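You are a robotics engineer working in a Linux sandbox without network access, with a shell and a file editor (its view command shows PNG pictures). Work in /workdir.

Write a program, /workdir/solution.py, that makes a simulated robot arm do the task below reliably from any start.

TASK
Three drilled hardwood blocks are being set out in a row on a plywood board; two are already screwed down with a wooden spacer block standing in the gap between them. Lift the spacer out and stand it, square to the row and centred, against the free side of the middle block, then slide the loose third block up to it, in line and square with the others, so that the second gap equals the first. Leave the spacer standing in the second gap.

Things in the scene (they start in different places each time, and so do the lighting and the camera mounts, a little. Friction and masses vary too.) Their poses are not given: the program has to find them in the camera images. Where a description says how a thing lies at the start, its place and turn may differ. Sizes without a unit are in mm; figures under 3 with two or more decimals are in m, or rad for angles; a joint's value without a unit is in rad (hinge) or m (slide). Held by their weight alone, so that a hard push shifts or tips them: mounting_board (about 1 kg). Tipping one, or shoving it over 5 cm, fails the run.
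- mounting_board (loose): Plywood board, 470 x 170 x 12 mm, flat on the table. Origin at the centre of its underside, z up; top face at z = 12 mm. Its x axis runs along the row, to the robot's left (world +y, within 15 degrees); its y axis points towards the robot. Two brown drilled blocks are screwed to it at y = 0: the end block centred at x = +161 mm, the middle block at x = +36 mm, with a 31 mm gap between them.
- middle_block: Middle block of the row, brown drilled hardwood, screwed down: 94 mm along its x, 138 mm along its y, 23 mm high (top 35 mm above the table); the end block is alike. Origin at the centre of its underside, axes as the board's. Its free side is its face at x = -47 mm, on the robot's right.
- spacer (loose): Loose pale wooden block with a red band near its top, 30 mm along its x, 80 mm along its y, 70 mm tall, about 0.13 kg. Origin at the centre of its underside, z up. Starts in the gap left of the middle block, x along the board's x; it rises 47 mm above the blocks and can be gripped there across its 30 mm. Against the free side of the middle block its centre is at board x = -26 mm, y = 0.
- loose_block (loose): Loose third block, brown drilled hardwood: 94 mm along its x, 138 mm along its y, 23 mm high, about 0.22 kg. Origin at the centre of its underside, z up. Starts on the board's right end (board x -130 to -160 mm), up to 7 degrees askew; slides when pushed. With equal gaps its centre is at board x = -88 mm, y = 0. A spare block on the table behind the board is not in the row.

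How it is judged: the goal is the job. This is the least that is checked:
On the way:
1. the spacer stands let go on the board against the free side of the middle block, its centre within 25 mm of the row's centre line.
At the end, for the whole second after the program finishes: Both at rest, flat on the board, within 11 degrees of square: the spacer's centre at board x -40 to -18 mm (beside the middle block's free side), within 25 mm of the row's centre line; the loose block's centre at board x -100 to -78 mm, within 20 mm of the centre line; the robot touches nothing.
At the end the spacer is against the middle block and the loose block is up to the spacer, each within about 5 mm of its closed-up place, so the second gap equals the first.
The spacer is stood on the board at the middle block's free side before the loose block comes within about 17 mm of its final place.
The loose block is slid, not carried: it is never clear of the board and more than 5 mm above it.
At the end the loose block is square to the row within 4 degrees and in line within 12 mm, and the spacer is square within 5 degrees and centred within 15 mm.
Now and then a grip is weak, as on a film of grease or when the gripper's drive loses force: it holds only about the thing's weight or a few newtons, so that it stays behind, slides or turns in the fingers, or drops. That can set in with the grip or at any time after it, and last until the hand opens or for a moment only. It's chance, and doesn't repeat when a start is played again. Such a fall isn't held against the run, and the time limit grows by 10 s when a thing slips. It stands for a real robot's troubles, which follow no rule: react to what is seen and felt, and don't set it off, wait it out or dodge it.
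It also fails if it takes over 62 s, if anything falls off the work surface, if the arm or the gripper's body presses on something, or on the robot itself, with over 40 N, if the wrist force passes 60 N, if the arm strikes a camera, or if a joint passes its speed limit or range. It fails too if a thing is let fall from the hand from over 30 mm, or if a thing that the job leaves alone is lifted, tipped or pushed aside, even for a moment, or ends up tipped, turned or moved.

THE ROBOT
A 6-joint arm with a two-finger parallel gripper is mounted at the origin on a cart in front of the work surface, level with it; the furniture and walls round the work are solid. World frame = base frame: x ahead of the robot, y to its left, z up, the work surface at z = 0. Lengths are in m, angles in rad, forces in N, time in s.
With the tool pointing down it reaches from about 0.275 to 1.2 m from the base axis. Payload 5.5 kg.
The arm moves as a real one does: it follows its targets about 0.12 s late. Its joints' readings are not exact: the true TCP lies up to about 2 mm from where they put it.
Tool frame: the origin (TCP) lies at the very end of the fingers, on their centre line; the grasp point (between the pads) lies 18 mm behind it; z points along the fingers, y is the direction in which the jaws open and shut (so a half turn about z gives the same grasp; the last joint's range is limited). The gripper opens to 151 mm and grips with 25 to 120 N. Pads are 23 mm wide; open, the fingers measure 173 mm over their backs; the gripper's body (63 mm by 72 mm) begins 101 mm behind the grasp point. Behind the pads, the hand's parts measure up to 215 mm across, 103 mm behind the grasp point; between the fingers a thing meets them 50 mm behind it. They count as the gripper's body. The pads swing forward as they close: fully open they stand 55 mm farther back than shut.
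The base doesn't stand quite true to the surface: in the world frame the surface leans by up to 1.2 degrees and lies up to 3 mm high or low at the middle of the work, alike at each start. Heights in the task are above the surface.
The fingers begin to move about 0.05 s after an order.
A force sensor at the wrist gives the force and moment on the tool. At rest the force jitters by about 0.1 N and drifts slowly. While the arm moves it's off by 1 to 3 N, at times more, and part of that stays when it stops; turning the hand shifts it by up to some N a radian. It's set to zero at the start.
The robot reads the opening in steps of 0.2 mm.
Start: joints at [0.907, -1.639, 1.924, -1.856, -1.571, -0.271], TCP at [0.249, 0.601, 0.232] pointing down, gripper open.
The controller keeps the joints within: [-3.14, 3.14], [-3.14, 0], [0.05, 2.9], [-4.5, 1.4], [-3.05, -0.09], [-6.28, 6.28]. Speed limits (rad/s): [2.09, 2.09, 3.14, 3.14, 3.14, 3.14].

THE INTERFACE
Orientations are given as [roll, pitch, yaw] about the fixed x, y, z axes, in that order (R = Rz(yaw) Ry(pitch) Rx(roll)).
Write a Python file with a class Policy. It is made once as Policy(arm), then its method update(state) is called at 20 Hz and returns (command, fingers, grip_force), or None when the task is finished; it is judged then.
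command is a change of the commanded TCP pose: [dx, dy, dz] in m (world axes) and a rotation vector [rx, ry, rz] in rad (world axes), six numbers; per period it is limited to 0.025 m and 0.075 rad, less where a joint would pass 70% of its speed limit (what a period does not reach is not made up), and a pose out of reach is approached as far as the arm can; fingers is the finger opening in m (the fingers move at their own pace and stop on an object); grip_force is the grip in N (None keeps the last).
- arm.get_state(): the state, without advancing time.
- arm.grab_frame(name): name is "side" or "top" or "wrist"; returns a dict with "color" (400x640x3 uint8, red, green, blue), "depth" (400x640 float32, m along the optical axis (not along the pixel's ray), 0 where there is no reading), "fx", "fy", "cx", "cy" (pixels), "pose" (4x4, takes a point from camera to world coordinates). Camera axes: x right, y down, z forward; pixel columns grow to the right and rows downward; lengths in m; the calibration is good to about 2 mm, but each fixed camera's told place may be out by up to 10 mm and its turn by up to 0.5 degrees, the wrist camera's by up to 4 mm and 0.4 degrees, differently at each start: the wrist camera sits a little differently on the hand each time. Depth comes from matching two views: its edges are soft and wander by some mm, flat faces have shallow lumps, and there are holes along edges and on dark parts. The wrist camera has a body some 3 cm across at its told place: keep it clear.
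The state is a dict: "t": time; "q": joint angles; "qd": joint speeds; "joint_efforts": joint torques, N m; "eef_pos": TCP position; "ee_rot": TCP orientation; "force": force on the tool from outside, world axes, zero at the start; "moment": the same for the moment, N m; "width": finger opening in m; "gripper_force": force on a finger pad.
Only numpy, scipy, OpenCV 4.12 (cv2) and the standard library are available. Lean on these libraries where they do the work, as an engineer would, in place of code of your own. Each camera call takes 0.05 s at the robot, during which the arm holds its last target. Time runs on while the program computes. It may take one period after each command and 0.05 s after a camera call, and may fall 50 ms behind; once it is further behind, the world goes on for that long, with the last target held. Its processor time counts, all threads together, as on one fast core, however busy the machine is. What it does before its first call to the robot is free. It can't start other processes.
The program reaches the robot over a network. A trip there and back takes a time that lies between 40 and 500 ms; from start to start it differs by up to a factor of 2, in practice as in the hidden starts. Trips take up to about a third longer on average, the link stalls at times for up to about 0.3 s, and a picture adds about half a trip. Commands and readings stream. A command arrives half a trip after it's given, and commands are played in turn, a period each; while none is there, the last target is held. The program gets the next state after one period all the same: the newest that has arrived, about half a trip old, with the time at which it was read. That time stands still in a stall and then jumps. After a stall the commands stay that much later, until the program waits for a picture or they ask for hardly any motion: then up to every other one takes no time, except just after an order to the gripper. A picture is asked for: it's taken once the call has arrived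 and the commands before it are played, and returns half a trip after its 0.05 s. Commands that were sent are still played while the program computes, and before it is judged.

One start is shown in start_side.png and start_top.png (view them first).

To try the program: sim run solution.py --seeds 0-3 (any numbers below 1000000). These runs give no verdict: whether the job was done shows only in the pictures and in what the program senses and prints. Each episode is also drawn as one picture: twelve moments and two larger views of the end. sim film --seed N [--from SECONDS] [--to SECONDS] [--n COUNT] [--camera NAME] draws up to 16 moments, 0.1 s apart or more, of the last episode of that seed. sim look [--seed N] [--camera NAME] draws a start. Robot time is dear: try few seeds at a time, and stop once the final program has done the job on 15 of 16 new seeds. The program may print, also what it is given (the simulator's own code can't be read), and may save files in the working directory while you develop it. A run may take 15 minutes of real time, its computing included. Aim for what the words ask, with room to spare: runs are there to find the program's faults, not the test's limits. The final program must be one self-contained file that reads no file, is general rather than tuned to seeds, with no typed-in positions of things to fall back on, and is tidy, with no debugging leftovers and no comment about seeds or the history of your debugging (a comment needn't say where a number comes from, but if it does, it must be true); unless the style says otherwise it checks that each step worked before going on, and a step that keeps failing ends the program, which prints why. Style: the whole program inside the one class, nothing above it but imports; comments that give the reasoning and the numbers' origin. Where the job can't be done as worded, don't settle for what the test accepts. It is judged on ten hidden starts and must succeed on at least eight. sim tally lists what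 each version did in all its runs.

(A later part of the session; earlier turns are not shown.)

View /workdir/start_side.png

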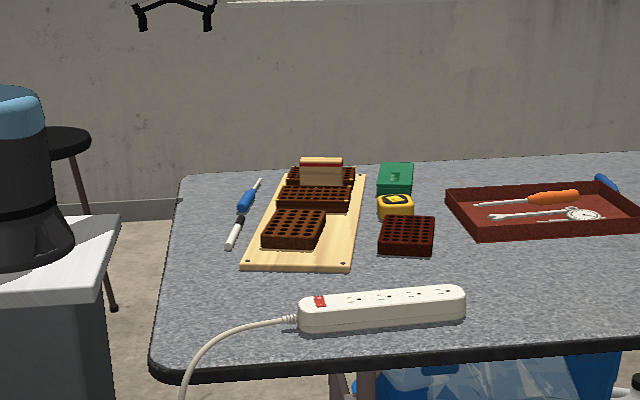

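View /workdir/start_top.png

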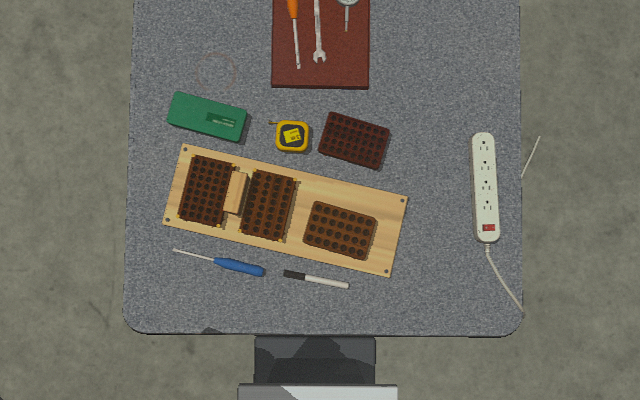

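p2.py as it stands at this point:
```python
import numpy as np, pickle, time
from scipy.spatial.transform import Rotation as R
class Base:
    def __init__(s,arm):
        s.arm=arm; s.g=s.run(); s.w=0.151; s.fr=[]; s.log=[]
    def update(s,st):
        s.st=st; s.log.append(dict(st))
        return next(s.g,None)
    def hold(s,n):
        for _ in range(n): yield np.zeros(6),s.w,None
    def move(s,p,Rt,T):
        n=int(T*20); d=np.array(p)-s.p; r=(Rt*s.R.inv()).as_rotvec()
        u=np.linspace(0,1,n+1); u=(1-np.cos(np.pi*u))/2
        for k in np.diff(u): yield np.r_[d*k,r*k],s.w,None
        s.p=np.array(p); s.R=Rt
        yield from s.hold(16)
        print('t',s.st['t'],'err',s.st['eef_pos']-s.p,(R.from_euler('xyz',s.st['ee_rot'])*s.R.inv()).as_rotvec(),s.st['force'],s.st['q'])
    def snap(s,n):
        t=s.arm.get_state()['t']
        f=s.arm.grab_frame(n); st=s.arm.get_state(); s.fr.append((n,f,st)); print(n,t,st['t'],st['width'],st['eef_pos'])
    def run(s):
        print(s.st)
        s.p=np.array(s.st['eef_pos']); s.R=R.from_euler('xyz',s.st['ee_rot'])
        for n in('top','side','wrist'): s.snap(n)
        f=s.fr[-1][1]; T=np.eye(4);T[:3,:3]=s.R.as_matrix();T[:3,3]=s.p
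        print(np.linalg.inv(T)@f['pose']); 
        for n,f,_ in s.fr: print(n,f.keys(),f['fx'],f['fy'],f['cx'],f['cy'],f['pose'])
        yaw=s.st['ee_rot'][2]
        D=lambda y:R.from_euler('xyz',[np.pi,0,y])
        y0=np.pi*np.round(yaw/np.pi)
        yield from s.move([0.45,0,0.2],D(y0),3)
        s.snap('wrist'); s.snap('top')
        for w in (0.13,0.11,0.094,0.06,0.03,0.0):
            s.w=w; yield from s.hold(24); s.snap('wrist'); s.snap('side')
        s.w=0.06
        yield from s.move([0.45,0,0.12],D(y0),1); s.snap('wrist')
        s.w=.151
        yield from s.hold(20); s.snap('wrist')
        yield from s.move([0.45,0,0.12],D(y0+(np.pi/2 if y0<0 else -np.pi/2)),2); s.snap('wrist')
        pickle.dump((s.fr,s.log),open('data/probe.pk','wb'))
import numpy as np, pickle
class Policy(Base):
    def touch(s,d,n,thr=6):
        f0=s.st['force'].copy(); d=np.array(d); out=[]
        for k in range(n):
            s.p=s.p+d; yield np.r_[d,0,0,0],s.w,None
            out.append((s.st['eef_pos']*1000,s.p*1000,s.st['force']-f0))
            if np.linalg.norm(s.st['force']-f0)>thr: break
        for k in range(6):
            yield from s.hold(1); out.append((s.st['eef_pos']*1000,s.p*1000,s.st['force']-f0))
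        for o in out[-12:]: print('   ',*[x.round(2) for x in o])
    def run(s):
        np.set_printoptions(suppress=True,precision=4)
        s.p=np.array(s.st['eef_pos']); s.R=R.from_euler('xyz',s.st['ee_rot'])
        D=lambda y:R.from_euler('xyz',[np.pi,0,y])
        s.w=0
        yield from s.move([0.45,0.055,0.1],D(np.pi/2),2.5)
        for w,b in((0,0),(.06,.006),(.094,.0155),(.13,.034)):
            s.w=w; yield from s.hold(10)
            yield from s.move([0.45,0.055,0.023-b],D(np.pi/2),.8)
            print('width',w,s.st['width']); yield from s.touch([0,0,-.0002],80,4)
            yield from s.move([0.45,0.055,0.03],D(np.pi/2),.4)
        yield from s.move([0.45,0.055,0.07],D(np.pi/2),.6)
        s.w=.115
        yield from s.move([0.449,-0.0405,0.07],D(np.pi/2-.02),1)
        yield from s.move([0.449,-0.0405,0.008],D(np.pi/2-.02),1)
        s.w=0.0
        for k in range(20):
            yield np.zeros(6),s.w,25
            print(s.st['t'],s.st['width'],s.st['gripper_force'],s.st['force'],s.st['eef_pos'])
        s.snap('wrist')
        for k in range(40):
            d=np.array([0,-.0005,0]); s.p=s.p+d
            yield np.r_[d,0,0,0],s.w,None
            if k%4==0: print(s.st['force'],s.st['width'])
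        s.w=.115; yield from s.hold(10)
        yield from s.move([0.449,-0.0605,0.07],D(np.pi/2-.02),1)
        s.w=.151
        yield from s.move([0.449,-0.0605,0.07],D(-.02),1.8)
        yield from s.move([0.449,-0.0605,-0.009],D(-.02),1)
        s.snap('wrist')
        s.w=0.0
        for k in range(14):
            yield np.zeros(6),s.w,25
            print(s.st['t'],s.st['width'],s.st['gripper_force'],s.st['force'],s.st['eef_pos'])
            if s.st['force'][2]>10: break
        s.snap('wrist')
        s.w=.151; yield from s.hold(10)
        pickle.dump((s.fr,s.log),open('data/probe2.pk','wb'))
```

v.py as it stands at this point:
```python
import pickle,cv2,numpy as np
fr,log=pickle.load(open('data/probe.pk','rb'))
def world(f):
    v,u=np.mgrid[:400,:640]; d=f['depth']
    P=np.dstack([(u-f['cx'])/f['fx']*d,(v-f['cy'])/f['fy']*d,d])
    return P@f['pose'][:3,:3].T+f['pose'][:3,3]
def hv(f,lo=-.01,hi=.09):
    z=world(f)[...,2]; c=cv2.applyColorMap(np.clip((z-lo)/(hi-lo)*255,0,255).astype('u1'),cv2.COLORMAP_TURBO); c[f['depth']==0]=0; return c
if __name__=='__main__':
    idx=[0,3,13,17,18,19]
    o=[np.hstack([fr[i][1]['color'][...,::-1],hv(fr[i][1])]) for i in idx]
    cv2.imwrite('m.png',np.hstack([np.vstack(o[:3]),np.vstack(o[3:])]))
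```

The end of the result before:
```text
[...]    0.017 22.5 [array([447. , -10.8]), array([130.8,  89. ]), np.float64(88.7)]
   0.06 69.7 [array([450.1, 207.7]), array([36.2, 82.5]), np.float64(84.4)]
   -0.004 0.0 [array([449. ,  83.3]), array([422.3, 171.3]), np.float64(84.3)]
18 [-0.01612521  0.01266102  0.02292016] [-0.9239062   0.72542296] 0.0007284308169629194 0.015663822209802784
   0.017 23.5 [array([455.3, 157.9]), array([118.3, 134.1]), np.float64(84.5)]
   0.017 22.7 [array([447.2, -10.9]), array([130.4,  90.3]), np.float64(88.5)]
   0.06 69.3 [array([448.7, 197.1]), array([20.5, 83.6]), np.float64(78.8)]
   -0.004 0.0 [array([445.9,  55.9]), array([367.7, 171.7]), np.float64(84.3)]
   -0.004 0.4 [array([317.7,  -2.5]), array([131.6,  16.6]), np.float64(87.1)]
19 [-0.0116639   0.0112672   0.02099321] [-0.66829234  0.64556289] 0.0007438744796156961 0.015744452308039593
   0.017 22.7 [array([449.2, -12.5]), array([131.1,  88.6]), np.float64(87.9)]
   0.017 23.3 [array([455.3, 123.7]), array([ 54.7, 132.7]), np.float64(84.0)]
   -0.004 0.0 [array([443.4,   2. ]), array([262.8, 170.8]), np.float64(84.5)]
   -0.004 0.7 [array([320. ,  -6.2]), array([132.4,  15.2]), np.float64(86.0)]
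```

```bash
cd /workdir; sed -i 's/0\.45,0\.055/0.45,0.075/g; s/0\.449,-0\.0405/0.448,-0.0115/g; s/0\.449,-0\.0605/0.448,-0.0315/g' p2.py; sim run p2.py --seeds 32
```

```text
seed 32: ran (43.3 s)
  peaks (forces smoothed over 0.04 s; joint_speed as a share of its limit): {'wrist_N': 41.32, 'joint_speed': 0.43}
  printed:
    t 3.2833 err [-0.  0. -0.] [ 0.  0. -0.] [-0.047   0.1336 -0.3429] [-0.2262 -1.9164  2.3852 -2.0396 -1.5708 -1.797 ]
    t 5.3833 err [ 0.  0. -0.] [-0. -0. -0.] [0.2878 0.0636 0.3038] [-0.2262 -1.8126  2.4799 -2.2382 -1.5708 -1.797 ]
    width 0 -0.0
        [450.    75.    16.16] [450.   75.   14.8] [-0.18 -0.25 -0.07]
        [450.    75.    15.96] [450.   75.   14.6] [-0.36 -0.19 -0.24]
        [450.    75.    15.76] [450.   75.   14.4] [-0.32 -0.21 -0.25]
        [450.    75.    15.56] [450.   75.   14.2] [-0.01 -0.18 -0.6 ]
        [450.01  75.    15.38] [450.  75.  14.] [-0.92 -0.2   3.21]
        [450.14  74.98  15.31] [450.   75.   13.8] [-4.34  0.64 10.52]
        [450.2   74.97  15.25] [450.   75.   13.8] [-8.5   1.38 18.56]
        [450.25  74.96  15.19] [450.   75.   13.8] [-12.63   2.06  26.42]
        [450.41  74.93  15.17] [450.   75.   13.8] [-11.78   1.94  27.24]
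        [450.59  74.89  15.13] [450.   75.   13.8] [-13.14   2.11  31.12]
        [450.76  74.86  15.09] [450.   75.   13.8] [-14.2    2.46  35.28]
        [450.9   74.83  15.07] [450.   75.   13.8] [-14.75   2.37  37.03]
    t 9.1833 err [-0. -0.  0.] [-0.  0. -0.] [ 0.2512 -0.0363  0.007 ] [-0.2262 -1.8239  2.472  -2.2189 -1.5708 -1.797 ]
    t 11.275 err [ 0. -0. -0.] [-0.  0. -0.] [ 0.1928 -0.145  -0.0976] [-0.2262 -1.8026  2.4866 -2.2549 -1.5708 -1.797 ]
    width 0.06 0.059891
        [450.    75.    10.56] [450.   75.    9.8] [-0.1   0.25  0.16]
        [450.    75.    10.36] [450.   75.    9.6] [0.04 0.13 0.11]
        [450.   75.   10.2] [450.   75.    9.4] [0.15 0.02 0.11]
        [450.    75.     9.96] [450.   75.    9.2] [ 0.39  0.29 -0.13]
        [450.   75.    9.8] [450.  75.   9.] [-0.1   0.22  1.85]
        [450.09  74.98   9.69] [450.   75.    8.8] [-4.11  0.96 11.28]
        [450.16  74.97   9.62] [450.   75.    8.8] [-7.35  1.75 18.75]
        [450.22  74.96   9.57] [450.   75.    8.8] [-10.77   2.2   26.06]
        [450.28  74.95   9.53] [450.   75.    8.8] [-13.64   2.95  31.9 ]
        [450.31  74.94   9.52] [450.   75.    8.8] [-14.58   3.09  33.83]
        [450.32  74.94   9.52] [450.   75.    8.8] [-15.15   3.12  34.28]
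        [450.32  74.94   9.52] [450.   75.    8.8] [-15.17   3.19  34.72]
    t 14.8333 err [-0.  0. -0.] [-0.  0. -0.] [ 0.1929 -0.2726 -0.0769] [-0.2262 -1.8239  2.472  -2.2189 -1.5708 -1.797 ]
    t 16.9333 err [-0.  0. -0.] [ 0. -0. -0.] [0.1567 0.0536 0.352 ] [-0.2262 -1.7861  2.497  -2.2817 -1.5708 -1.797 ]
    width 0.094 0.09392500000000001
        [449.99  75.     1.26] [450.   75.    0.5] [ 0.14 -0.13 -0.62]
        [450.    75.     1.06] [450.   75.    0.3] [ 0.31 -0.22 -0.2 ]
        [449.99  75.     0.86] [450.   75.    0.1] [ 0.27 -0.4  -0.25]
        [450.   75.    0.7] [450.   75.   -0.1] [ 0.06 -0.14 -0.16]
        [450.    75.     0.47] [450.   75.   -0.3] [-0.19 -0.08  1.86]
        [450.07  74.98   0.36] [450.   75.   -0.5] [-3.62  0.42 10.25]
        [450.12  74.97   0.29] [450.   75.   -0.5] [-6.82  1.16 17.93]
        [450.17  74.96   0.22] [450.   75.   -0.5] [-10.26   2.21  25.51]
        [450.22  74.95   0.18] [450.   75.   -0.5] [-12.86   2.56  31.58]
        [450.25  74.94   0.16] [450.   75.   -0.5] [-13.91   2.89  33.83]
        [450.26  74.94   0.16] [450.   75.   -0.5] [-14.31   2.9   34.66]
        [450.26  74.94   0.16] [450.   75.   -0.5] [-14.31   2.94  34.69]
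    t 20.425 err [-0. -0. -0.] [-0.  0. -0.] [ 0.2161 -0.0798  0.1179] [-0.2262 -1.8239  2.472  -2.2189 -1.5708 -1.797 ]
    t 22.525 err [-0.  0.  0.] [-0.  0. -0.] [ 0.2857 -0.1375  0.2226] [-0.2262 -1.7519  2.5163 -2.3352 -1.5708 -1.797 ]
    width 0.13 0.129948
        [449.99  75.   -16.8 ] [450.   75.  -17.6] [ 0.15 -0.11 -0.03]
        [449.99  75.   -17.04] [450.   75.  -17.8] [-0.   -0.03 -0.1 ]
        [449.99  75.   -17.24] [450.  75. -18.] [-0.04  0.25 -0.37]
        [450.    75.   -17.43] [450.   75.  -18.2] [ 0.04  0.16 -0.22]
        [449.99  75.   -17.64] [450.   75.  -18.4] [-0.3   0.45  0.11]
        [450.03  74.99 -17.76] [450.   75.  -18.6] [-2.59  0.72  7.33]
        [450.08  74.97 -17.87] [450.   75.  -18.6] [-6.22  1.59 17.22]
        [450.13  74.96 -17.94] [450.   75.  -18.6] [-9.5   2.19 25.23]
        [450.16  74.95 -18.  ] [450.   75.  -18.6] [-12.47   2.92  32.04]
        [450.18  74.94 -18.02] [450.   75.  -18.6] [-13.79   3.32  34.45]
        [450.2   74.94 -18.02] [450.   75.  -18.6] [-14.29   3.22  34.96]
        [450.2   74.94 -18.02] [450.   75.  -18.6] [-14.25   2.84  35.44]
    t 25.9333 err [-0.  0.  0.] [ 0.  0. -0.] [ 0.3918 -0.1336 -0.0668] [-0.2262 -1.8239  2.472  -2.2189 -1.5708 -1.797 ]
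    t 27.3333 err [-0.  0.  0.] [-0.  0. -0.] [ 0.3922 -0.0447  0.0443] [-0.2262 -1.8812  2.424  -2.1136 -1.5708 -1.797 ]
    t 29.1333 err [-0. -0.  0.] [-0. -0. -0.] [ 0.4325 -0.1655  0.0445] [-0.4244 -1.8999  2.4353 -2.1063 -1.5708 -1.9752]
    t 30.9333 err [-0.  0.  0.] [-0.  0. -0.] [0.3788 0.0599 0.0732] [-0.4244 -1.8052  2.5089 -2.2745 -1.5708 -1.9752]
    30.9833 0.11492000000000001 0.0 [0.5115 0.1742 0.231 ] [ 0.448  -0.0115  0.008 ]
    31.0333 0.11492000000000001 0.0 [0.4465 0.0371 0.2409] [ 0.448  -0.0115  0.008 ]
    31.0833 0.10873200000000001 0.0 [ 0.3997  0.0962 -0.2574] [ 0.448  -0.0115  0.008 ]
    31.1333 0.100776 0.0 [ 0.4324  0.0107 -0.1865] [ 0.448  -0.0115  0.008 ]
    31.175 0.094367 15.519605129957199 [-0.7466  3.2168 26.9142] [ 0.448  -0.0115  0.008 ]
    31.225 0.09392500000000001 28.96458864212036 [-0.1288  0.9005  5.1851] [ 0.4483 -0.0116  0.0083]
    31.275 0.09392500000000001 28.978154361248016 [0.0731 0.8231 5.8539] [ 0.4483 -0.0116  0.0083]
    31.325 0.09392500000000001 28.98056387901306 [-0.1036  0.7808  5.8609] [ 0.4483 -0.0116  0.0083]
    31.3833 0.09392500000000001 28.981064558029175 [-0.1454  0.9112  5.802 ] [ 0.4483 -0.0116  0.0083]
    31.4333 0.09392500000000001 28.981441855430603 [-0.0419  0.549   5.4729] [ 0.4483 -0.0116  0.0083]
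    31.4833 0.09392500000000001 28.98190587759018 [-0.1976  0.5185  5.7585] [ 0.4483 -0.0116  0.0083]
    31.5333 0.09392500000000001 28.981923758983612 [0.0331 0.6414 5.7006] [ 0.4483 -0.0116  0.0083]
    31.5833 0.09392500000000001 28.981442749500275 [-0.0843  0.8719  5.6205] [ 0.4483 -0.0116  0.0083]
    31.6333 0.09392500000000001 28.981512486934662 [-0.1997  0.6708  5.6883] [ 0.4483 -0.0116  0.0083]
    31.6833 0.09392500000000001 28.981926441192627 [0.0368 0.8154 5.801 ] [ 0.4483 -0.0116  0.0083]
    31.7333 0.09392500000000001 28.98158222436905 [-0.2435  0.4745  5.6406] [ 0.4483 -0.0116  0.0083]
    31.7833 0.09392500000000001 28.98203194141388 [-0.1028  0.6974  5.51  ] [ 0.4483 -0.0116  0.0083]
    31.8333 0.09392500000000001 28.98106276988983 [-0.0215  0.5944  5.6706] [ 0.4483 -0.0116  0.0083]
    31.875 0.09392500000000001 28.981761038303375 [-0.2864  0.8715  5.8544] [ 0.4483 -0.0116  0.0083]
    31.9333 0.09392500000000001 28.981706500053406 [-0.0156  0.4821  5.7068] [ 0.4483 -0.0116  0.0083]
    wrist 31.9333 32.0583 0.09392500000000001 [ 0.4483 -0.0116  0.0083]
    [0.1441 0.6999 5.7171] 0.09392500000000001
    [0.774  2.0481 5.8872] 0.09392500000000001
    [0.3208 2.3365 5.3185] 0.09392500000000001
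    [0.1417 2.0965 4.7604] 0.09392500000000001
    [0.3129 1.9431 4.5845] 0.09392500000000001
    [-0.0387  1.7589  4.0721] 0.09392500000000001
    [0.4537 1.4366 4.3053] 0.09392500000000001
    [0.1098 1.7359 3.8868] 0.09392500000000001
    [0.3021 1.6855 3.692 ] 0.09392500000000001
    [0.1129 1.6576 3.1435] 0.09392500000000001
    t 36.3583 err [-0. -0.  0.] [-0. -0. -0.] [ 0.3626 -0.0965 -0.2002] [-0.4681 -1.8976  2.434  -2.1072 -1.5708 -2.0188]
    t 38.9583 err [-0.  0.  0.] [0. 0. 0.] [-0.5273  0.7758  0.115 ] [-0.468  -1.8976  2.434  -2.1072 -1.5708 -0.4481]
    t 40.6917 err [-0.  0.  0.] [-0.  0. -0.] [-0.492   0.5625  0.208 ] [-0.4681 -1.7714  2.5256 -2.3249 -1.5708 -0.448 ]
    wrist 40.6917 41.0917 0.150722 [ 0.448  -0.0315 -0.009 ]
    41.1417 0.150722 0.0 [-0.3521  0.6074  0.1242] [ 0.448  -0.0315 -0.009 ]
    41.1833 0.150722 0.0 [-0.3289  0.8881  0.1538] [ 0.448  -0.0315 -0.009 ]
    41.2417 0.145418 0.0 [-0.386   0.8724  0.0737] [ 0.448  -0.0315 -0.009 ]
    41.2917 0.139893 0.0 [-0.4701  0.5571 -0.0426] [ 0.448  -0.0315 -0.009 ]
    41.3417 0.135694 31.832749843597412 [-4.8895  3.4437 20.5076] [ 0.4483 -0.0316 -0.0088]
    wrist 41.3417 41.4583 0.135473 [ 0.4486 -0.0317 -0.0085]
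seed 32 drawn, picture: /workdir/pics/film_2_32.png
1 run
```

```bash
cd /workdir; cat > v4.py <<'E'
from v import *
from scipy.spatial.transform import Rotation as R
ims=[]
for i,(n,f,st) in enumerate(fr):
    if n!='wrist': continue
    W=world(f); Rt=R.from_euler('xyz',st['ee_rot']).as_matrix()
    T=(W-st['eef_pos'])@Rt*1000; w=st['width']*1000; b=80*(1-np.sqrt(1-(w/159)**2))
    T[...,2]+=b
    ok=(f['depth']>0)&(f['color'].max(2)<45)
    out=[]
    for s in(1,-1):
        y=T[...,1]*s-w/2
        m=ok&(abs(y-5)<12)&(abs(T[...,2]+12)<20)&(abs(T[...,0]-11.5)<8)
        p=T[m]; q=p[(p[:,2]>-24)&(p[:,2]<-6)]
        if len(q): out.append(np.round([len(q),np.median(q[:,0]),np.percentile(q[:,1]*s,10)-w/2,np.median(q[:,1]*s)-w/2,np.percentile(p[:,2],98)],1))
    print(i,round(w),*out)
    if i in(2,11,13):
        im=np.zeros((500,1000,3),'u1')
        m=ok&(abs(T[...,2])<80)&(abs(T[...,0])<45)&(abs(T[...,1])<120)
        for p in T[m]:
            im[int(p[2]*3+300)%500,int(p[1]*3+370)%1000]=255
            if abs(abs(p[1])-w/2-5)<10: im[int(p[2]*3+300)%500,int(p[0]*3+860)%1000]=(0,255,255) if p[1]>0 else (255,255,0)
        cv2.line(im,(0,300),(999,300),(0,0,255)); ims.append(im[50:400])
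cv2.imwrite('m.png',np.vstack(ims))
E
python3 v4.py
```

View /workdir/m.png

```text
2 151 [ 8.23e+02  1.05e+01 -1.70e+00 -8.00e-01 -2.00e+00] [737.   11.9   1.4   2.4  -1.8]
3 151 [668.   10.7  -1.7  -0.7  -2.4] [681.   11.7   1.6   2.4  -3.1]
5 130 [ 5.11e+02  1.07e+01 -1.80e+00 -4.00e-01 -1.30e+00] [ 4.83e+02  1.20e+01  1.90e+00  2.90e+00 -4.00e-01]
7 110 [465.   11.   -2.3   0.5   0.5] [440.   12.    1.7   3.6   1.5]
9 94 [362.   11.1  -1.7   0.4   0.7] [3.50e+02 1.17e+01 2.10e+00 4.90e+00 3.00e-01]
11 60 [288.   11.8  -1.7   1.   -2.1] [198.   11.8   2.1   4.9   4.5]
13 30 [236.   11.8  -1.6   2.2  -0.8] [178.   12.3   2.5   6.2  -3.4]
15 0 [221.   11.8  -6.   -1.4   0.3] [ 3.06e+02  1.19e+01 -4.30e+00  4.50e+00 -3.00e-01]
17 60 [192.   11.6  -1.7   1.9   0.5] [247.   11.9   2.    5.1   5.4]
18 151 [ 8.40e+02  1.07e+01 -1.80e+00 -8.00e-01 -3.20e+00] [767.   12.    1.5   2.5  -1.8]
19 151 [ 7.95e+02  1.07e+01 -1.60e+00 -6.00e-01 -1.10e+00] [817.   11.8   1.5   2.4  -2.7]
```

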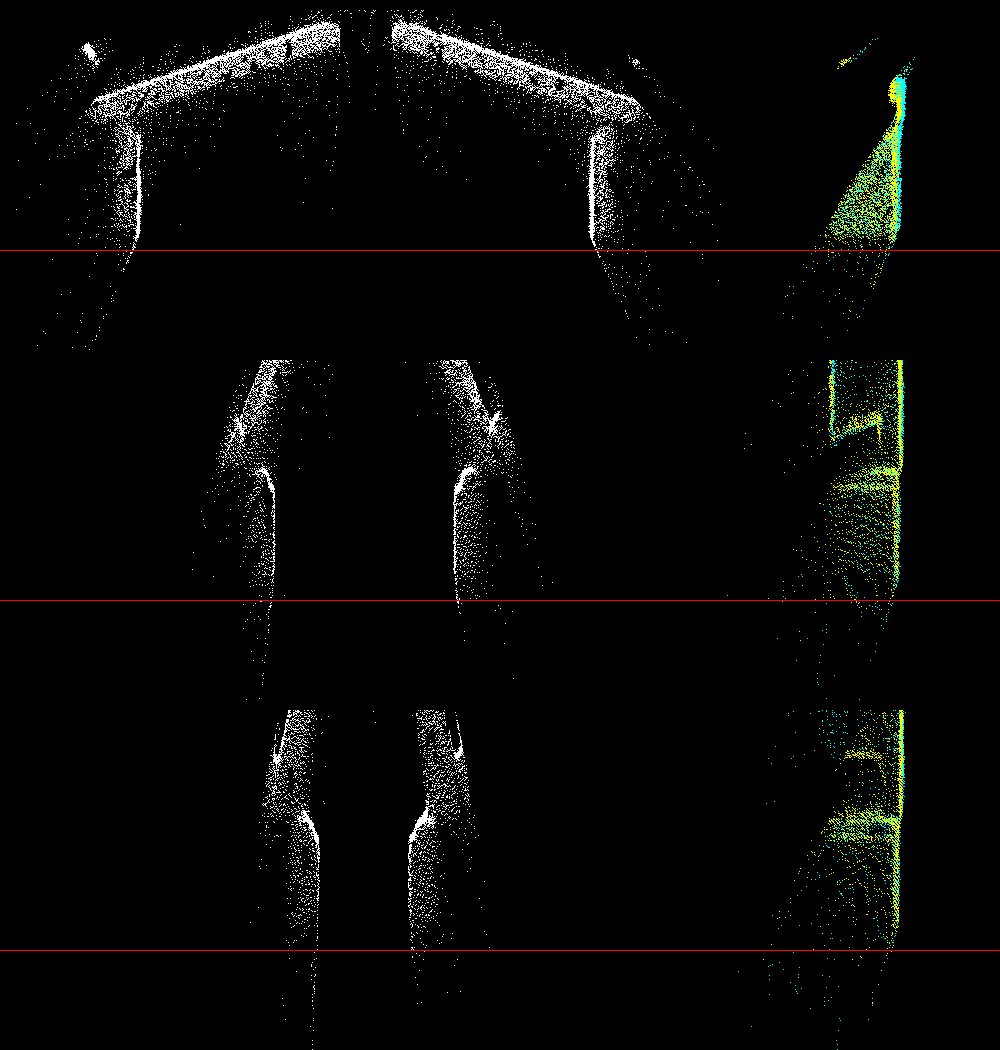

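```bash
cd /workdir; cat > solution.py <<'E'
import cv2
import numpy as np
from scipy.optimize import least_squares
from scipy.spatial.transform import Rotation


class Policy:
    """Move the spacer to the middle block's free side and slide the loose block up to it.

    The job is a loop: survey the board with the wrist camera, do the first step that the
    picture shows to be missing, survey again. Each survey thus checks the step before it,
    and a step spoilt by a weak grip is done again from wherever things now stand.

    Motions are generators that yield one command per period. Places are given in the
    board frame: the task's board axes, with z = 0 on the board's top face. Units: m, rad, N.
    """

    # Sizes and places from the task.
    BOARD_SIZE = (0.470, 0.170)
    BOARD_THICKNESS = 0.012
    BLOCK_SIZE = (0.094, 0.138)
    BLOCK_HEIGHT = 0.023
    SPACER_SIZE = (0.030, 0.080)
    SPACER_HEIGHT = 0.070
    SPACER_GOAL_X = -0.026
    BLOCK_GOAL_X = -0.088

    # The loose block waits at the near end of its stated start range. There its corners
    # (83 mm from its centre) clear the middle block as it turns, and the spacer has room.
    BLOCK_WAIT_X = -0.130

    # The hand and the loop, from the robot's description.
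    PERIOD = 0.05
    FULLY_OPEN = 0.151
    PAD_HALF_WIDTH = 0.0115
    GRIP = 25.0  # the least the gripper offers, and many times the things' weight

    # Fingertip heights. The first leaves room for the camera's error both ways on a 23 mm
    # block; the second passes over a spacer even if that stands on a block (93 mm).
    LOW_TIPS = 0.009
    TRAVEL_TIPS = 0.105

    # The spacer is held deep: the tips just clear the blocks, and its centre of mass hangs
    # below the pads. It is carried just high enough to pass over the middle block.
    SPACER_GRIP_DEPTH = 0.038
    CARRY_HEIGHT = 0.030

    TRIES = 4  # per step

    class Failure(Exception):
        """The job cannot go on; the message says why."""

    def __init__(self, arm):
        self.arm = arm
        self.state = None
        self.position = None  # commanded TCP position, world frame
        self.rotation = None  # commanded TCP orientation, world frame
        self.opening = self.FULLY_OPEN
        self.camera_in_tool = None
        self.board = None  # 4x4, board frame to world frame
        self.commands = self.job()

    def update(self, state):
        self.state = state
        try:
            return next(self.commands, None)
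        except self.Failure as reason:
            print(f"Giving up at {state['t']:.1f} s: {reason}")
            return None

    # ------------------------------------------------------------------ the job

    def job(self):
        self.position = np.array(self.state["eef_pos"])
        self.rotation = Rotation.from_euler("xyz", self.state["ee_rot"])
        self.calibrate_wrist_camera()
        self.locate_board_roughly()

        tries = {}
        while True:
            spacer, block = yield from self.survey()
            step = self.next_step(spacer, block)
            if step is None:
                print(f"Done: spacer {self.describe(spacer)}, block {self.describe(block)}")
                return
            name = step.__name__.replace("_", " ")
            tries[name] = tries.get(name, 0) + 1
            if tries[name] > self.TRIES:
                raise self.Failure(f"'{name}' keeps failing: spacer {self.describe(spacer)}, "
                                   f"block {self.describe(block)}")
            yield from step(spacer, block)

    def next_step(self, spacer, block):
        """The first step still missing, or None. Limits are at most half of the task's."""
        in_line = abs(block["y"]) < 0.004 and abs(block["yaw"]) < np.radians(2)
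        if not self.spacer_is_placed(spacer):
            # The block goes first, since lying askew it can reach into the spacer's place.
            out_of_the_way = block["x"] < self.BLOCK_WAIT_X + 0.010
            return self.move_spacer if in_line and out_of_the_way else self.line_up_block
        if not in_line:
            return self.line_up_block
        if block["x"] < self.BLOCK_GOAL_X - 0.002:
            return self.push_block
        return None

    def spacer_is_placed(self, spacer):
        return (abs(spacer["x"] - self.SPACER_GOAL_X) < 0.0025 and abs(spacer["y"]) < 0.006
                and abs(spacer["yaw"]) < np.radians(2.5)
                and abs(spacer["top"] - self.SPACER_HEIGHT) < 0.004)

    @staticmethod
    def describe(thing):
        return (f"at x = {thing['x'] * 1e3:.1f} mm, y = {thing['y'] * 1e3:.1f} mm, "
                f"{np.degrees(thing['yaw']):.1f} deg")

    def survey(self):
        """Look at the whole board from above; return the spacer and the loose block."""
        if self.hand_place()[2] < self.TRAVEL_TIPS:
            yield from self.shift(z=self.TRAVEL_TIPS - self.hand_place()[2], settle=False)
        self.opening = self.FULLY_OPEN
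        # From here the camera looks straight down on the second gap, and the whole board
        # fits between the top of the picture and the open fingers.
        yield from self.move(self.SPACER_GOAL_X, 0.020, 0.190, 0.0, speed=0.35)
        yield from self.set_opening(self.FULLY_OPEN)
        for _ in range(self.TRIES):
            view = self.look("wrist")
            if self.locate_board(view):
                spacer, block = self.find_spacer(view), self.find_block(view)
                if spacer and block:
                    return spacer, block
                missing = "the loose block" if spacer else "an upright spacer"
            else:
                missing = "the board"
            yield from self.hold(2)
        raise self.Failure(f"the wrist camera cannot find {missing}")

    def line_up_block(self, spacer, block):
        """Grip the loose block and slide it square onto the centre line, short of its goal."""
        # Its short way across suits the hand best, but a spacer standing next to it leaves
        # no room for a finger; then it is taken by its ends.
        by_ends = abs(spacer["x"] - block["x"]) < 0.115 and abs(block["yaw"]) < np.pi / 4
        width = self.BLOCK_SIZE[1] if by_ends else self.BLOCK_SIZE[0]
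        square_yaw = np.pi / 2 if by_ends else 0.0
        yaw = square_yaw + block["yaw"]
        z = self.LOW_TIPS - self.pad_setback(width)

        self.opening = min(width + 0.020, self.FULLY_OPEN)
        yield from self.move(block["x"], block["y"], self.TRAVEL_TIPS, yaw, settle=False)
        yield from self.lower_hand(z)
        unloaded = yield from self.rest_force()
        if (yield from self.grip(width)):
            # Centre it before turning it, so that its corners stay over the board.
            for goal_yaw in (yaw, square_yaw):
                if not (yield from self.slide(self.BLOCK_WAIT_X, 0.0, goal_yaw, unloaded)):
                    break
        yield from self.set_opening(min(width + 0.020, self.FULLY_OPEN))

    def move_spacer(self, spacer, block):
        """Lift the spacer over the middle block and stand it against the free side."""
        # The gap holds the spacer square to within 1 deg, which is finer than its picture.
        yaw = spacer["yaw"] if abs(spacer["yaw"]) > np.radians(4) else 0.0
        self.opening = 0.060
        yield from self.move(spacer["x"], spacer["y"], spacer["top"] + 0.030, yaw)
        # A second look from close by, so that closing the hand does not shove the board.
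        spacer = self.find_spacer(self.look("wrist")) or spacer
        yield from self.move(spacer["x"], spacer["y"], spacer["top"] + 0.020, yaw, settle=False)
        yield from self.lower_hand(spacer["top"] - self.SPACER_GRIP_DEPTH)
        if (yield from self.grip(self.SPACER_SIZE[0])):
            yield from self.carry_spacer(spacer, yaw)
        yield from self.set_opening(0.050)

    def carry_spacer(self, spacer, yaw):
        """Take the gripped spacer to its goal. On return it stands and may be let go."""
        x, y, z = self.hand_place()
        # Heights count from the hand's height at the grip, which cancels the camera's offset.
        foot = max(spacer["top"] - self.SPACER_HEIGHT, 0.0)
        standing_z = z - (foot if foot > 0.004 else 0.0)
        gripped_top = self.spacer_top_in_hand()
        if gripped_top is None:
            return

        def slip():
            top = self.spacer_top_in_hand()
            return None if top is None else top - gripped_top

        # The way down is 4 mm clear of the middle block, to allow for the survey's error.
        beside_x = self.SPACER_GOAL_X - 0.004
        if abs(x - self.SPACER_GOAL_X) > 0.008 and x > self.SPACER_GOAL_X or foot > 0.004:
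            carry_z = standing_z + self.CARRY_HEIGHT
        else:
            carry_z = standing_z + 0.006  # already on the free side: nothing to pass over
        yield from self.move(x, y, carry_z, yaw, speed=0.06)
        sunk = slip()
        if sunk is None or sunk > 0.003:
            print("The spacer slipped as it was lifted; setting it back.")
            if sunk is not None:
                yield from self.set_down(carry_z - z - sunk)
            return

        # Should it sink and catch on a block, the board must not be dragged along.
        while not (yield from self.move(beside_x, 0.0, carry_z, 0.0, speed=0.10, guard=5.0)):
            sunk = slip()
            if sunk is None or sunk > 0.008 or self.state["t"] > 62:
                print("The spacer caught on something; letting go.")
                return

        # It can slip on the way down too, so its height is checked in two stages.
        for clearance in (0.008, 0.0):
            sunk = slip()
            if sunk is None:
                print("The spacer has left the hand.")
                return
            height = self.hand_place()[2] - standing_z - sunk
            if clearance == 0.0:
                yield from self.set_down(height)
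            elif height > clearance:
                yield from self.shift(z=clearance - height, speed=0.04, guard=8.0)

        # Take the load off the board, feel for the middle block, and rest it there.
        yield from self.shift(z=0.0005)
        yield from self.creep((1, 0, 0), 0.007, 2.5)
        yield from self.shift(z=-0.0003)

    def set_down(self, height):
        """Lower a held thing whose foot is thought to be this far above its support."""
        margin = 0.002
        if height > margin:
            yield from self.shift(z=margin - height, speed=0.025, guard=8.0)
        yield from self.creep((0, 0, -1), 3 * margin, 3.0)

    def push_block(self, spacer, block):
        """Push the block up to the spacer with both fingers, spread so that it stays square."""
        spread = 0.070
        z = self.LOW_TIPS - self.pad_setback(spread)
        reach = self.BLOCK_SIZE[0] / 2 + self.PAD_HALF_WIDTH  # from the TCP to its centre
        start_x = block["x"] - reach - 0.010
        self.opening = spread
        yield from self.move(start_x, block["y"], self.TRAVEL_TIPS, np.pi / 2, settle=False)
        yield from self.lower_hand(z)
        # The board is loose, so the last millimetres are felt for. Sliding the block takes
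        # about 1 N; the threshold is above that, and below the friction under the board.
        near_x = max(self.BLOCK_GOAL_X - 0.004, block["x"] - 0.002) - reach
        yield from self.move(near_x, 0.0, z, np.pi / 2, speed=0.05, guard=8.0)
        yield from self.creep((1, 0, 0), self.BLOCK_GOAL_X + 0.003 - reach - near_x, 2.5)
        yield from self.shift(x=-0.008, settle=False)

    # ------------------------------------------------------------------ motion

    def command(self, translation=(0, 0, 0), turn=(0, 0, 0)):
        """One period's command; keeps count of the commanded pose."""
        self.position = self.position + translation
        self.rotation = Rotation.from_rotvec(turn) * self.rotation
        return np.r_[translation, turn], self.opening, self.GRIP

    def hold(self, periods):
        for _ in range(periods):
            yield self.command()

    def hand_place(self):
        """The commanded TCP position in the board frame."""
        return (self.position - self.board[:3, 3]) @ self.board[:3, :3]

    def hand_pose(self, x, y, z, yaw):
        """World pose of a hand normal to the board; at yaw 0 the jaws close along the row
        and the camera is on the side away from the robot."""
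        down = Rotation.from_matrix([[0, -1, 0], [-1, 0, 0], [0, 0, -1]])
        rotation = Rotation.from_matrix(self.board[:3, :3]) * Rotation.from_euler("z", yaw) * down
        return self.transform(self.board, np.array([x, y, z])), rotation

    def path(self, position, rotation, speed, turn_speed=1.1):
        """Per-period steps of a straight move: cosine ramps with a steady speed between."""
        translation = position - self.position
        turn = (rotation * self.rotation.inv()).as_rotvec()
        cruise = max(np.linalg.norm(translation) / speed, np.linalg.norm(turn) / turn_speed)
        cruise = max(int(np.ceil(cruise / self.PERIOD)), 1)
        ramp = np.hanning(min(cruise, 7) + 2)[1:-1]
        shares = np.convolve(np.ones(cruise), ramp)
        return [(translation * share, turn * share) for share in shares / shares.sum()]

    def follow(self, steps, settle, guard):
        """Play the steps. Stops and returns False if the force changes by more than guard."""
        start_force = self.state["force"]
        for step in steps:
            if guard and np.linalg.norm(self.state["force"] - start_force) > guard:
                yield from self.yield_to_contact()
                return False
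            yield self.command(*step)
        if settle:
            yield from self.settle()
        return True

    def move(self, x, y, z, yaw, speed=0.25, settle=True, guard=None):
        steps = self.path(*self.hand_pose(x, y, z, yaw), speed)
        return (yield from self.follow(steps, settle, guard))

    def shift(self, x=0.0, z=0.0, speed=0.15, settle=True, guard=None):
        steps = self.path(self.position + self.board[:3, :3] @ (x, 0, z), self.rotation, speed)
        return (yield from self.follow(steps, settle, guard))

    def lower_hand(self, z):
        """Go straight down to a gripping height, the last 25 mm slowly and guarded."""
        yield from self.shift(z=z + 0.025 - self.hand_place()[2])
        yield from self.set_opening(self.opening)
        if not (yield from self.shift(z=-0.025, speed=0.05, guard=10.0)):
            yield from self.shift(z=0.030)
            raise self.Failure("the fingers met something on their way down")

    def settle(self):
        """Wait until the readings show the arm at rest at its commanded pose."""
        deadline = self.state["t"] + 2.0  # well over the longest trip plus a stall
        while self.state["t"] < deadline:
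            actual = Rotation.from_euler("xyz", self.state["ee_rot"])
            if (np.linalg.norm(self.position - self.state["eef_pos"]) < 0.0003
                    and (self.rotation * actual.inv()).magnitude() < 0.002
                    and np.abs(self.state["qd"]).max() < 0.01):
                return
            yield self.command()
        # It is held back by a contact, or a command was cut short; in the latter case the
        # controller's target is where the arm stands.
        if np.linalg.norm(self.state["force"]) < 8.0:
            self.position, self.rotation = np.array(self.state["eef_pos"]), actual

    def yield_to_contact(self):
        """Take back the part of the commanded way that the arm has not gone."""
        goal = np.array(self.state["eef_pos"])
        while np.linalg.norm(goal - self.position) > 1e-6:
            back = goal - self.position
            yield self.command(back * min(1.0, 0.015 / np.linalg.norm(back)))
        yield from self.settle()

    def rest_force(self):
        """The force reading at rest, averaged: it keeps an offset from earlier motion."""
        readings = []
        for _ in range(3):
            yield self.command()
            readings.append(self.state["force"])
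        return np.mean(readings, axis=0)

    def creep(self, direction, distance, threshold):
        """Feel along a board direction until something pushes back, at most this far.

        The arm is stiff (45 N/mm, measured on the board) and readings come late, so the
        command never leads the last reading by more than 0.6 mm. That bounds the force
        however slow the link is."""
        direction = self.board[:3, :3] @ direction
        unloaded = yield from self.rest_force()
        start, deadline = self.position, self.state["t"] + 6.0
        while (self.state["eef_pos"] - start) @ direction < distance:
            if (unloaded - self.state["force"]) @ direction > threshold:
                break
            if self.state["t"] > deadline:
                break
            lead = (self.position - self.state["eef_pos"]) @ direction
            yield self.command(direction * np.clip(0.0006 - lead, 0.0, 0.0002))
        yield from self.yield_to_contact()

    def slide(self, x, y, yaw, unloaded):
        """Move a gripped block along the board. Returns False if it runs into something.

        The height follows the force, so that the board keeps bearing the block's weight and
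        little more. The gain takes out a tenth of the error per period at 45 N/mm."""
        normal = self.board[:3, 2]
        steps = self.path(*self.hand_pose(x, y, self.hand_place()[2], yaw), 0.05, 0.8)
        for translation, turn in steps:
            load = self.state["force"] - unloaded
            pressing = load @ normal
            if np.linalg.norm(load - pressing * normal) > 8.0 + abs(pressing):
                yield from self.yield_to_contact()
                return False
            yield self.command(translation + normal * 2e-6 * (pressing - 1.0), turn)
        yield from self.settle()
        return True

    # ------------------------------------------------------------------ fingers

    @staticmethod
    def pad_setback(opening):
        """How far the fingertips stand behind the TCP. They swing on an arc through the
        stated 55 mm at full opening; touching the board bore it out to 1 mm."""
        return 0.080 * (1 - np.sqrt(1 - (opening / 0.159) ** 2))

    def set_opening(self, opening):
        self.opening = opening
        deadline = self.state["t"] + 2.5
        while abs(self.state["width"] - opening) > 0.002:
            if self.state["t"] > deadline:
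                raise self.Failure("the fingers do not reach their opening")
            yield self.command()

    def grip(self, width):
        """Close on a thing of this width; returns whether the fingers stopped on it."""
        # Closing slowly spares the jolt of the pads swinging forward. The order stops a
        # little short of the width, so that the tips stay off the board if the thing is lost.
        while self.opening > width - 0.008:
            self.opening -= 0.0012 if self.opening < width + 0.010 else 0.004
            yield self.command()
        deadline, widths = self.state["t"] + 1.5, {}
        while self.state["t"] < deadline:
            widths[self.state["t"]] = self.state["width"]
            latest = list(widths.values())[-4:]
            if len(latest) == 4 and np.ptp(latest) < 0.0003 and latest[-1] < width + 0.004:
                break
            yield self.command()
        return abs(self.state["width"] - width) < 0.005

    # ------------------------------------------------------------------ vision

    @staticmethod
    def transform(pose, points):
        return points @ pose[:3, :3].T + pose[:3, 3]

    def tool_pose(self):
        """The TCP pose as read from the joints, 4x4."""
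        pose = np.eye(4)
        pose[:3, :3] = Rotation.from_euler("xyz", self.state["ee_rot"]).as_matrix()
        pose[:3, 3] = self.state["eef_pos"]
        return pose

    def look(self, camera):
        """A frame, with each pixel's ray and point (NaN without depth) in camera axes."""
        view = dict(self.arm.grab_frame(camera))
        rows, columns = np.indices(view["depth"].shape, dtype=np.float32)
        view["rays"] = np.dstack([(columns - view["cx"]) / view["fx"],
                                  (rows - view["cy"]) / view["fy"], np.ones_like(rows)])
        view["points"] = view["rays"] * np.where(view["depth"] > 0, view["depth"], np.nan)[..., None]
        if camera == "wrist" and self.camera_in_tool is not None:
            view["pose"] = view["pose"] @ self.camera_correction
        return view

    def calibrate_wrist_camera(self):
        """Correct the camera's told place by where it sees the open fingers."""
        view = self.look("wrist")
        told = np.linalg.inv(self.tool_pose()) @ view["pose"]
        x, y, z = self.transform(told, view["points"]).reshape(-1, 3).T
        half = self.state["width"] / 2
        z = z + self.pad_setback(self.state["width"])
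        errors = []
        for side in (1, -1):
            # The camera sees each pad's gripping face and, beyond that, its front edge.
            finger = (np.abs(side * y - half) < 0.020) & (np.abs(x) < 0.020) & (z < 0.010)
            middle = finger & (z > -0.026) & (z < -0.010)
            if middle.sum() < 100:
                raise self.Failure("the wrist camera does not see the fingers")
            face_y = np.median(y[middle & (x < 0.005)])
            outwards = side * (y - face_y)
            front_x = np.median(x[middle & (outwards > 0.002) & (outwards < 0.008)])
            face = finger & (np.abs(outwards) < 0.0007) & (z > -0.026) & (x > front_x - 0.010)
            # Soft depth edges take some 3 mm off the end of the face.
            tip_z = np.percentile(z[face], 98) + 0.003
            errors.append((front_x - self.PAD_HALF_WIDTH, face_y - side * half, tip_z))
        self.camera_in_tool = told.copy()
        self.camera_in_tool[:3, 3] -= np.clip(np.mean(errors, axis=0), -0.005, 0.005)
        self.camera_correction = np.linalg.inv(told) @ self.camera_in_tool

    @staticmethod
    def outlines(mask, least_area):
        """Pixel (rows, columns) of the outer edge of each region, the largest first."""
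        mask = cv2.morphologyEx(mask.astype(np.uint8), cv2.MORPH_CLOSE, np.ones((3, 3)))
        mask = cv2.morphologyEx(mask, cv2.MORPH_OPEN, np.ones((3, 3)))
        contours, _ = cv2.findContours(mask, cv2.RETR_EXTERNAL, cv2.CHAIN_APPROX_NONE)
        contours = sorted(contours, key=cv2.contourArea, reverse=True)
        return [(c[:, 0, 1], c[:, 0, 0]) for c in contours if cv2.contourArea(c) > least_area]

    def project(self, view, pixels, height):
        """Board x, y where the pixels' rays meet a plane at this height."""
        pose = np.linalg.inv(self.board) @ view["pose"]
        rays = view["rays"][pixels] @ pose[:3, :3].T
        return pose[:2, 3] + rays[:, :2] * (height - pose[2, 3]) / rays[:, 2:]

    @staticmethod
    def fit_rectangle(edge, size, tolerance):
        """Fit a rectangle to edge points, heedless of notches and things that touch it.
        Returns its pose, or None if its sides are not within tolerance of the size."""
        centre, sides, degrees = cv2.minAreaRect(edge.astype(np.float32))
        if (sides[0] > sides[1]) != (size[0] > size[1]):
            sides, degrees = sides[::-1], degrees + 90

        def distances(p):
            c, s = np.cos(p[2]), np.sin(p[2])
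            local = (edge - p[:2]) @ np.array([[c, -s], [s, c]])
            return (np.abs(local) - p[3:] / 2).max(axis=1)

        fit = np.r_[centre, np.radians(degrees), sides]
        for scale in (0.005, 0.001):
            fit = least_squares(distances, fit, loss="cauchy", f_scale=scale, max_nfev=30,
                                x_scale=[1, 1, 10, 1, 1]).x
        if np.abs(fit[3:] - size).max() > tolerance:
            return None
        return {"x": fit[0], "y": fit[1], "yaw": (fit[2] + np.pi / 2) % np.pi - np.pi / 2}

    def wood_mask(self, view):
        """Yellow or brown pixels, other than the floor. The ratio is about 0.3 on plywood and
        about 0 on the grey table, in light and in shadow."""
        red, green, blue = cv2.split(cv2.blur(view["color"], (3, 3)).astype(np.float32))
        yellowness = (np.minimum(red, green) - blue) / (np.maximum(red, green) + 1)
        floor = self.transform(view["pose"], view["points"])[..., 2] < -0.05
        floor = cv2.dilate(floor.astype(np.uint8), np.ones((5, 5))) > 0
        return (yellowness > 0.16) & ~floor

    def fit_board_outline(self, view, wood, tolerance):
        """Move the board frame within its plane onto the plywood's outline."""
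        for pixels in self.outlines(wood, 3000):
            found = self.fit_rectangle(self.project(view, pixels, 0.0), self.BOARD_SIZE, tolerance)
            if found:
                change = np.eye(4)
                change[:3, :3] = Rotation.from_euler("z", found["yaw"]).as_matrix()
                change[:2, 3] = found["x"], found["y"]
                self.board = self.board @ change
                return True
        return False

    def locate_board_roughly(self):
        """The top camera's 20 mm or so are good enough to aim the wrist camera."""
        self.board = np.eye(4)
        self.board[:3, :3] = Rotation.from_euler("z", np.pi / 2).as_matrix()
        self.board[2, 3] = self.BOARD_THICKNESS
        for _ in range(self.TRIES):
            view = self.look("top")
            if self.fit_board_outline(view, self.wood_mask(view), 0.025):
                return
        raise self.Failure("the top camera cannot find the board")

    def locate_board(self, view):
        """Fit the board frame anew: its plane from depth, then its outline from colour."""
        wood = self.wood_mask(view)
        points = self.transform(np.linalg.inv(self.board) @ view["pose"], view["points"][wood][::5])
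        points = points[np.all(np.abs(points) < (0.235, 0.085, 0.012), axis=1)]
        if len(points) < 500:
            return False
        terms = np.c_[points[:, :2], np.ones(len(points))]
        slope_x, slope_y, height = least_squares(
            lambda p: terms @ p - points[:, 2], [0, 0, np.median(points[:, 2])],
            loss="cauchy", f_scale=0.001).x
        change = np.eye(4)
        change[:3, :3] = Rotation.from_rotvec([slope_y, -slope_x, 0]).as_matrix()
        change[2, 3] = height
        self.board = self.board @ change
        return self.fit_board_outline(view, wood, 0.010)

    def board_points(self, view):
        """Each pixel's x, y and z in the board frame."""
        points = self.transform(np.linalg.inv(self.board) @ view["pose"], view["points"])
        return np.moveaxis(points, 2, 0)

    def find_top_face(self, view, mask, height, size, tolerance):
        """The pose of the region of the mask that is a rectangle of this size and height."""
        for pixels in self.outlines(mask, 500):
            found = self.fit_rectangle(self.project(view, pixels, height), size, tolerance)
            if found:
                return dict(found, top=height)
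        return None

    def find_block(self, view):
        """The loose block: a top face at block height, beyond the middle block's free side."""
        x, y, z = self.board_points(view)
        mask = (np.abs(z - self.BLOCK_HEIGHT) < 0.007) & (x < -0.020) & (np.abs(y) < 0.110)
        # Its top face looks some 6 to 10 mm smaller than it is stated and feels.
        return self.find_top_face(view, mask, self.BLOCK_HEIGHT, self.BLOCK_SIZE, 0.015)

    def find_spacer(self, view):
        """The upright spacer, on the board or on a block: nothing else there is so tall."""
        x, y, z = self.board_points(view)
        pale = view["color"][..., 0] > 60  # unlike the black fingers
        tall = pale & (z > 0.060) & (z < 0.100) & (np.abs(x) < 0.235) & (np.abs(y) < 0.085)
        if tall.sum() < 500:
            return None
        top = np.median(z[tall & (z > np.percentile(z[tall], 80) - 0.005)])
        return self.find_top_face(view, pale & (np.abs(z - top) < 0.005), top,
                                  self.SPACER_SIZE, 0.008)

    def spacer_top_in_hand(self):
        """Tool z of the spacer's top face between the fingers, or None if it is not there.
        If the spacer has turned in the grip, that of its lower end."""
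        points = self.transform(self.camera_in_tool, self.look("wrist")["points"]).reshape(-1, 3)
        x, y, z = points.T
        top = (np.abs(y) < 0.008) & (np.abs(x - 0.005) < 0.020) & (z > -0.060) & (z < 0.005)
        if top.sum() < 200:
            return None
        slope, centre = np.polyfit(x[top], z[top], 1)
        return centre + abs(slope) * self.SPACER_SIZE[1] / 2
E
cat > dev_tail.py <<'E'

import pickle, time, os
_P=Policy
class Policy(_P):
    def __init__(s,arm):
        super().__init__(arm); s.log=[]; s.frames=[]; s.tag=None
    def update(s,st):
        r=super().update(st)
        s.log.append((st['t'],st['eef_pos'],s.position,st['force'],st['width'],st['gripper_force'],s.board))
        if r is None:
            pickle.dump((s.log,s.frames),open('data/run_%s.pk'%s.tag,'wb')); print('tag',s.tag)
        return r
    def look(s,c):
        v=super().look(c)
        if s.tag is None: s.tag='%06d'%(int(abs(v['pose'][0,3])*1e9)%1000000)
        s.frames.append((s.state['t'],c,{k:v[k] for k in('color','depth','fx','fy','cx','cy','pose')},s.board,s.state)); return v
    def P(s,*a): print('%5.1f'%s.state['t'],*a)
    def calibrate_wrist_camera(s):
        super().calibrate_wrist_camera(); s.P('cal',np.round(s.camera_in_tool[:3,:3]@s.camera_correction[:3,3]*1e3,1))
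    def next_step(s,sp,b):
        r=super().next_step(sp,b); B=s.board
        s.P('board',np.round(B[:3,3]*1e3,1),np.round(Rotation.from_matrix(B[:3,:3]).as_euler('xyz',degrees=True),2),'| S',s.describe(sp),'top %.1f'%(sp['top']*1e3),'| B',s.describe(b),'->',r and r.__name__); return r
    def spacer_top_in_hand(s):
        r=super().spacer_top_in_hand(); s.P('  inhand',r and round(r*1e3,1)); return r
    def creep(s,d,dist,thr):
        a=s.hand_place(); f=s.state['force']; n=len(s.log)
        yield from super().creep(d,dist,thr)
        F=np.array([l[3]-f for l in s.log[n:]])@(s.board[:3,:3]@d)
        s.P('  creep',d,np.round(a*1e3,1),'->',np.round(s.hand_place()*1e3,1),'peak %.1f end %.1f'%(-F.min(),-F[-1]))
    def grip(s,w):
        f=s.state['force']; r=yield from super().grip(w)
        s.P('  grip',r,round(s.state['width']*1e3,1),round(s.state['gripper_force'],1),np.round((s.state['force']-f)@s.board[:3,:3],1),np.round(s.hand_place()*1e3,1)); return r
    def slide(s,x,y,yaw,u):
        n=len(s.log); z=s.hand_place()[2]; r=yield from super().slide(x,y,yaw,u)
        F=np.array([l[3]-u for l in s.log[n-1:]])@s.board[:3,:3]
        s.P('  slide',r,F.min(0).round(1),F.max(0).round(1),'dz %.2f'%((s.hand_place()[2]-z)*1e3)); return r
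    def follow(s,*a):
        r=yield from super().follow(*a)
        if not r: s.P('  GUARD',np.round(s.hand_place()*1e3,1))
        return r
E
cat > dev.sh <<'E'
cat solution.py dev_tail.py $2 > dev.py; sim run dev.py --seeds $1
E
cat > off.py <<'E'
import pickle,numpy as np,time,cv2
from solution import Policy
fr,log=pickle.load(open('data/probe.pk','rb'))
class A:
    def grab_frame(s,n): return s.f
a=A(); p=Policy(a)
for i in (3,18,19,2):
    p.camera_in_tool=None; a.f=fr[i][1]; p.state=fr[i][2]; t=time.time(); p.calibrate_wrist_camera(); print(p.camera_in_tool[:3,:3]@p.camera_correction[:3,3]*1e3,time.time()-t)
a.f=fr[0][1]; t=time.time(); p.locate_board_roughly(); print(p.board,time.time()-t)
a.f=fr[3][1]; v=p.look('wrist'); t=time.time(); print(p.locate_board(v),p.board,p.find_spacer(v),p.find_block(v),time.time()-t)
# top-camera colour check on the look pictures
bad=0
for i in range(1,49):
    im=cv2.imread(f'pics/look_{i}.png')[...,::-1].copy(); f=dict(fr[0][1]); f['color']=im; a.f=f
    try: p.locate_board_roughly(); print(i-1,(p.board[:2,3]*1e3).round(),end='; ')
    except Exception as e: print('\nFAIL',i-1,e)
E
python3 off.py
```

```text
[-1.03867786  1.64130716  1.46175441] 0.07392144203186035
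[-0.92412912  1.64715832  1.66225851] 0.03644752502441406
[-1.0008954  1.6092931  2.0910668] 0.04132580757141113
[-0.93575237  1.57441345  1.89969463] 0.05061984062194824
[[ 0.08946888 -0.99598962  0.          0.45226293]
 [ 0.99598962  0.08946888  0.          0.12414662]
 [ 0.          0.          1.          0.012     ]
 [ 0.          0.          0.          1.        ]] 0.0764765739440918
False [[ 0.08955708 -0.99585492  0.01589051  0.45226293]
 [ 0.99591983  0.08936231 -0.01257224  0.12414662]
 [ 0.01110012  0.01695161  0.99979469  0.0151506 ]
 [ 0.          0.          0.          1.        ]] {'x': np.float64(0.07814119019913471), 'y': np.float64(0.00930011116878009), 'yaw': np.float64(-0.001442985408709907), 'top': np.float64(0.06980828363875802)} {'x': np.float64(-0.13630250582506784), 'y': np.float64(-0.006862285095884218), 'yaw': np.float64(-1.5045956055307674), 'top': 0.023} 0.2280409336090088
0 [480.  11.]; 1 [484.  67.]; 2 [498.  33.]; 3 [492.  81.]; 4 [501.  20.]; 5 [457. 119.]; 6 [479. 107.]; 7 [474.  71.]; 8 [500.  -9.]; 9 [517.  17.]; 10 [530.  81.]; 11 [473.  89.]; 12 [469.  13.]; 13 [471.  98.]; 14 [459.   5.]; 15 [460.   7.]; 16 [495.  74.]; 17 [433.  72.]; 18 [483.  16.]; 19 [519.  87.]; 20 [446. 133.]; 21 [445. 100.]; 22 [425.  32.]; 23 [481.  -3.]; 24 [521.  85.]; 25 [488. 108.]; 26 [473. -22.]; 27 [504.  62.]; 28 [450.  81.]; 29 [435.  42.]; 30 [508. -43.]; 31 [455.  -9.]; 32 [452. 124.]; 33 [493. -38.]; 34 [482.  88.]; 35 [482.  28.]; 36 [454.   1.]; 37 [480.   7.]; 38 [476.  20.]; 39 [490.  87.]; 40 [534.  44.]; 41 [524.  84.]; 42 [420.   4.]; 43 [488.   8.]; 44 [463.  86.]; 45 [455.  86.]; 46 [499.  -5.]; 47 [488.  19.];
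```

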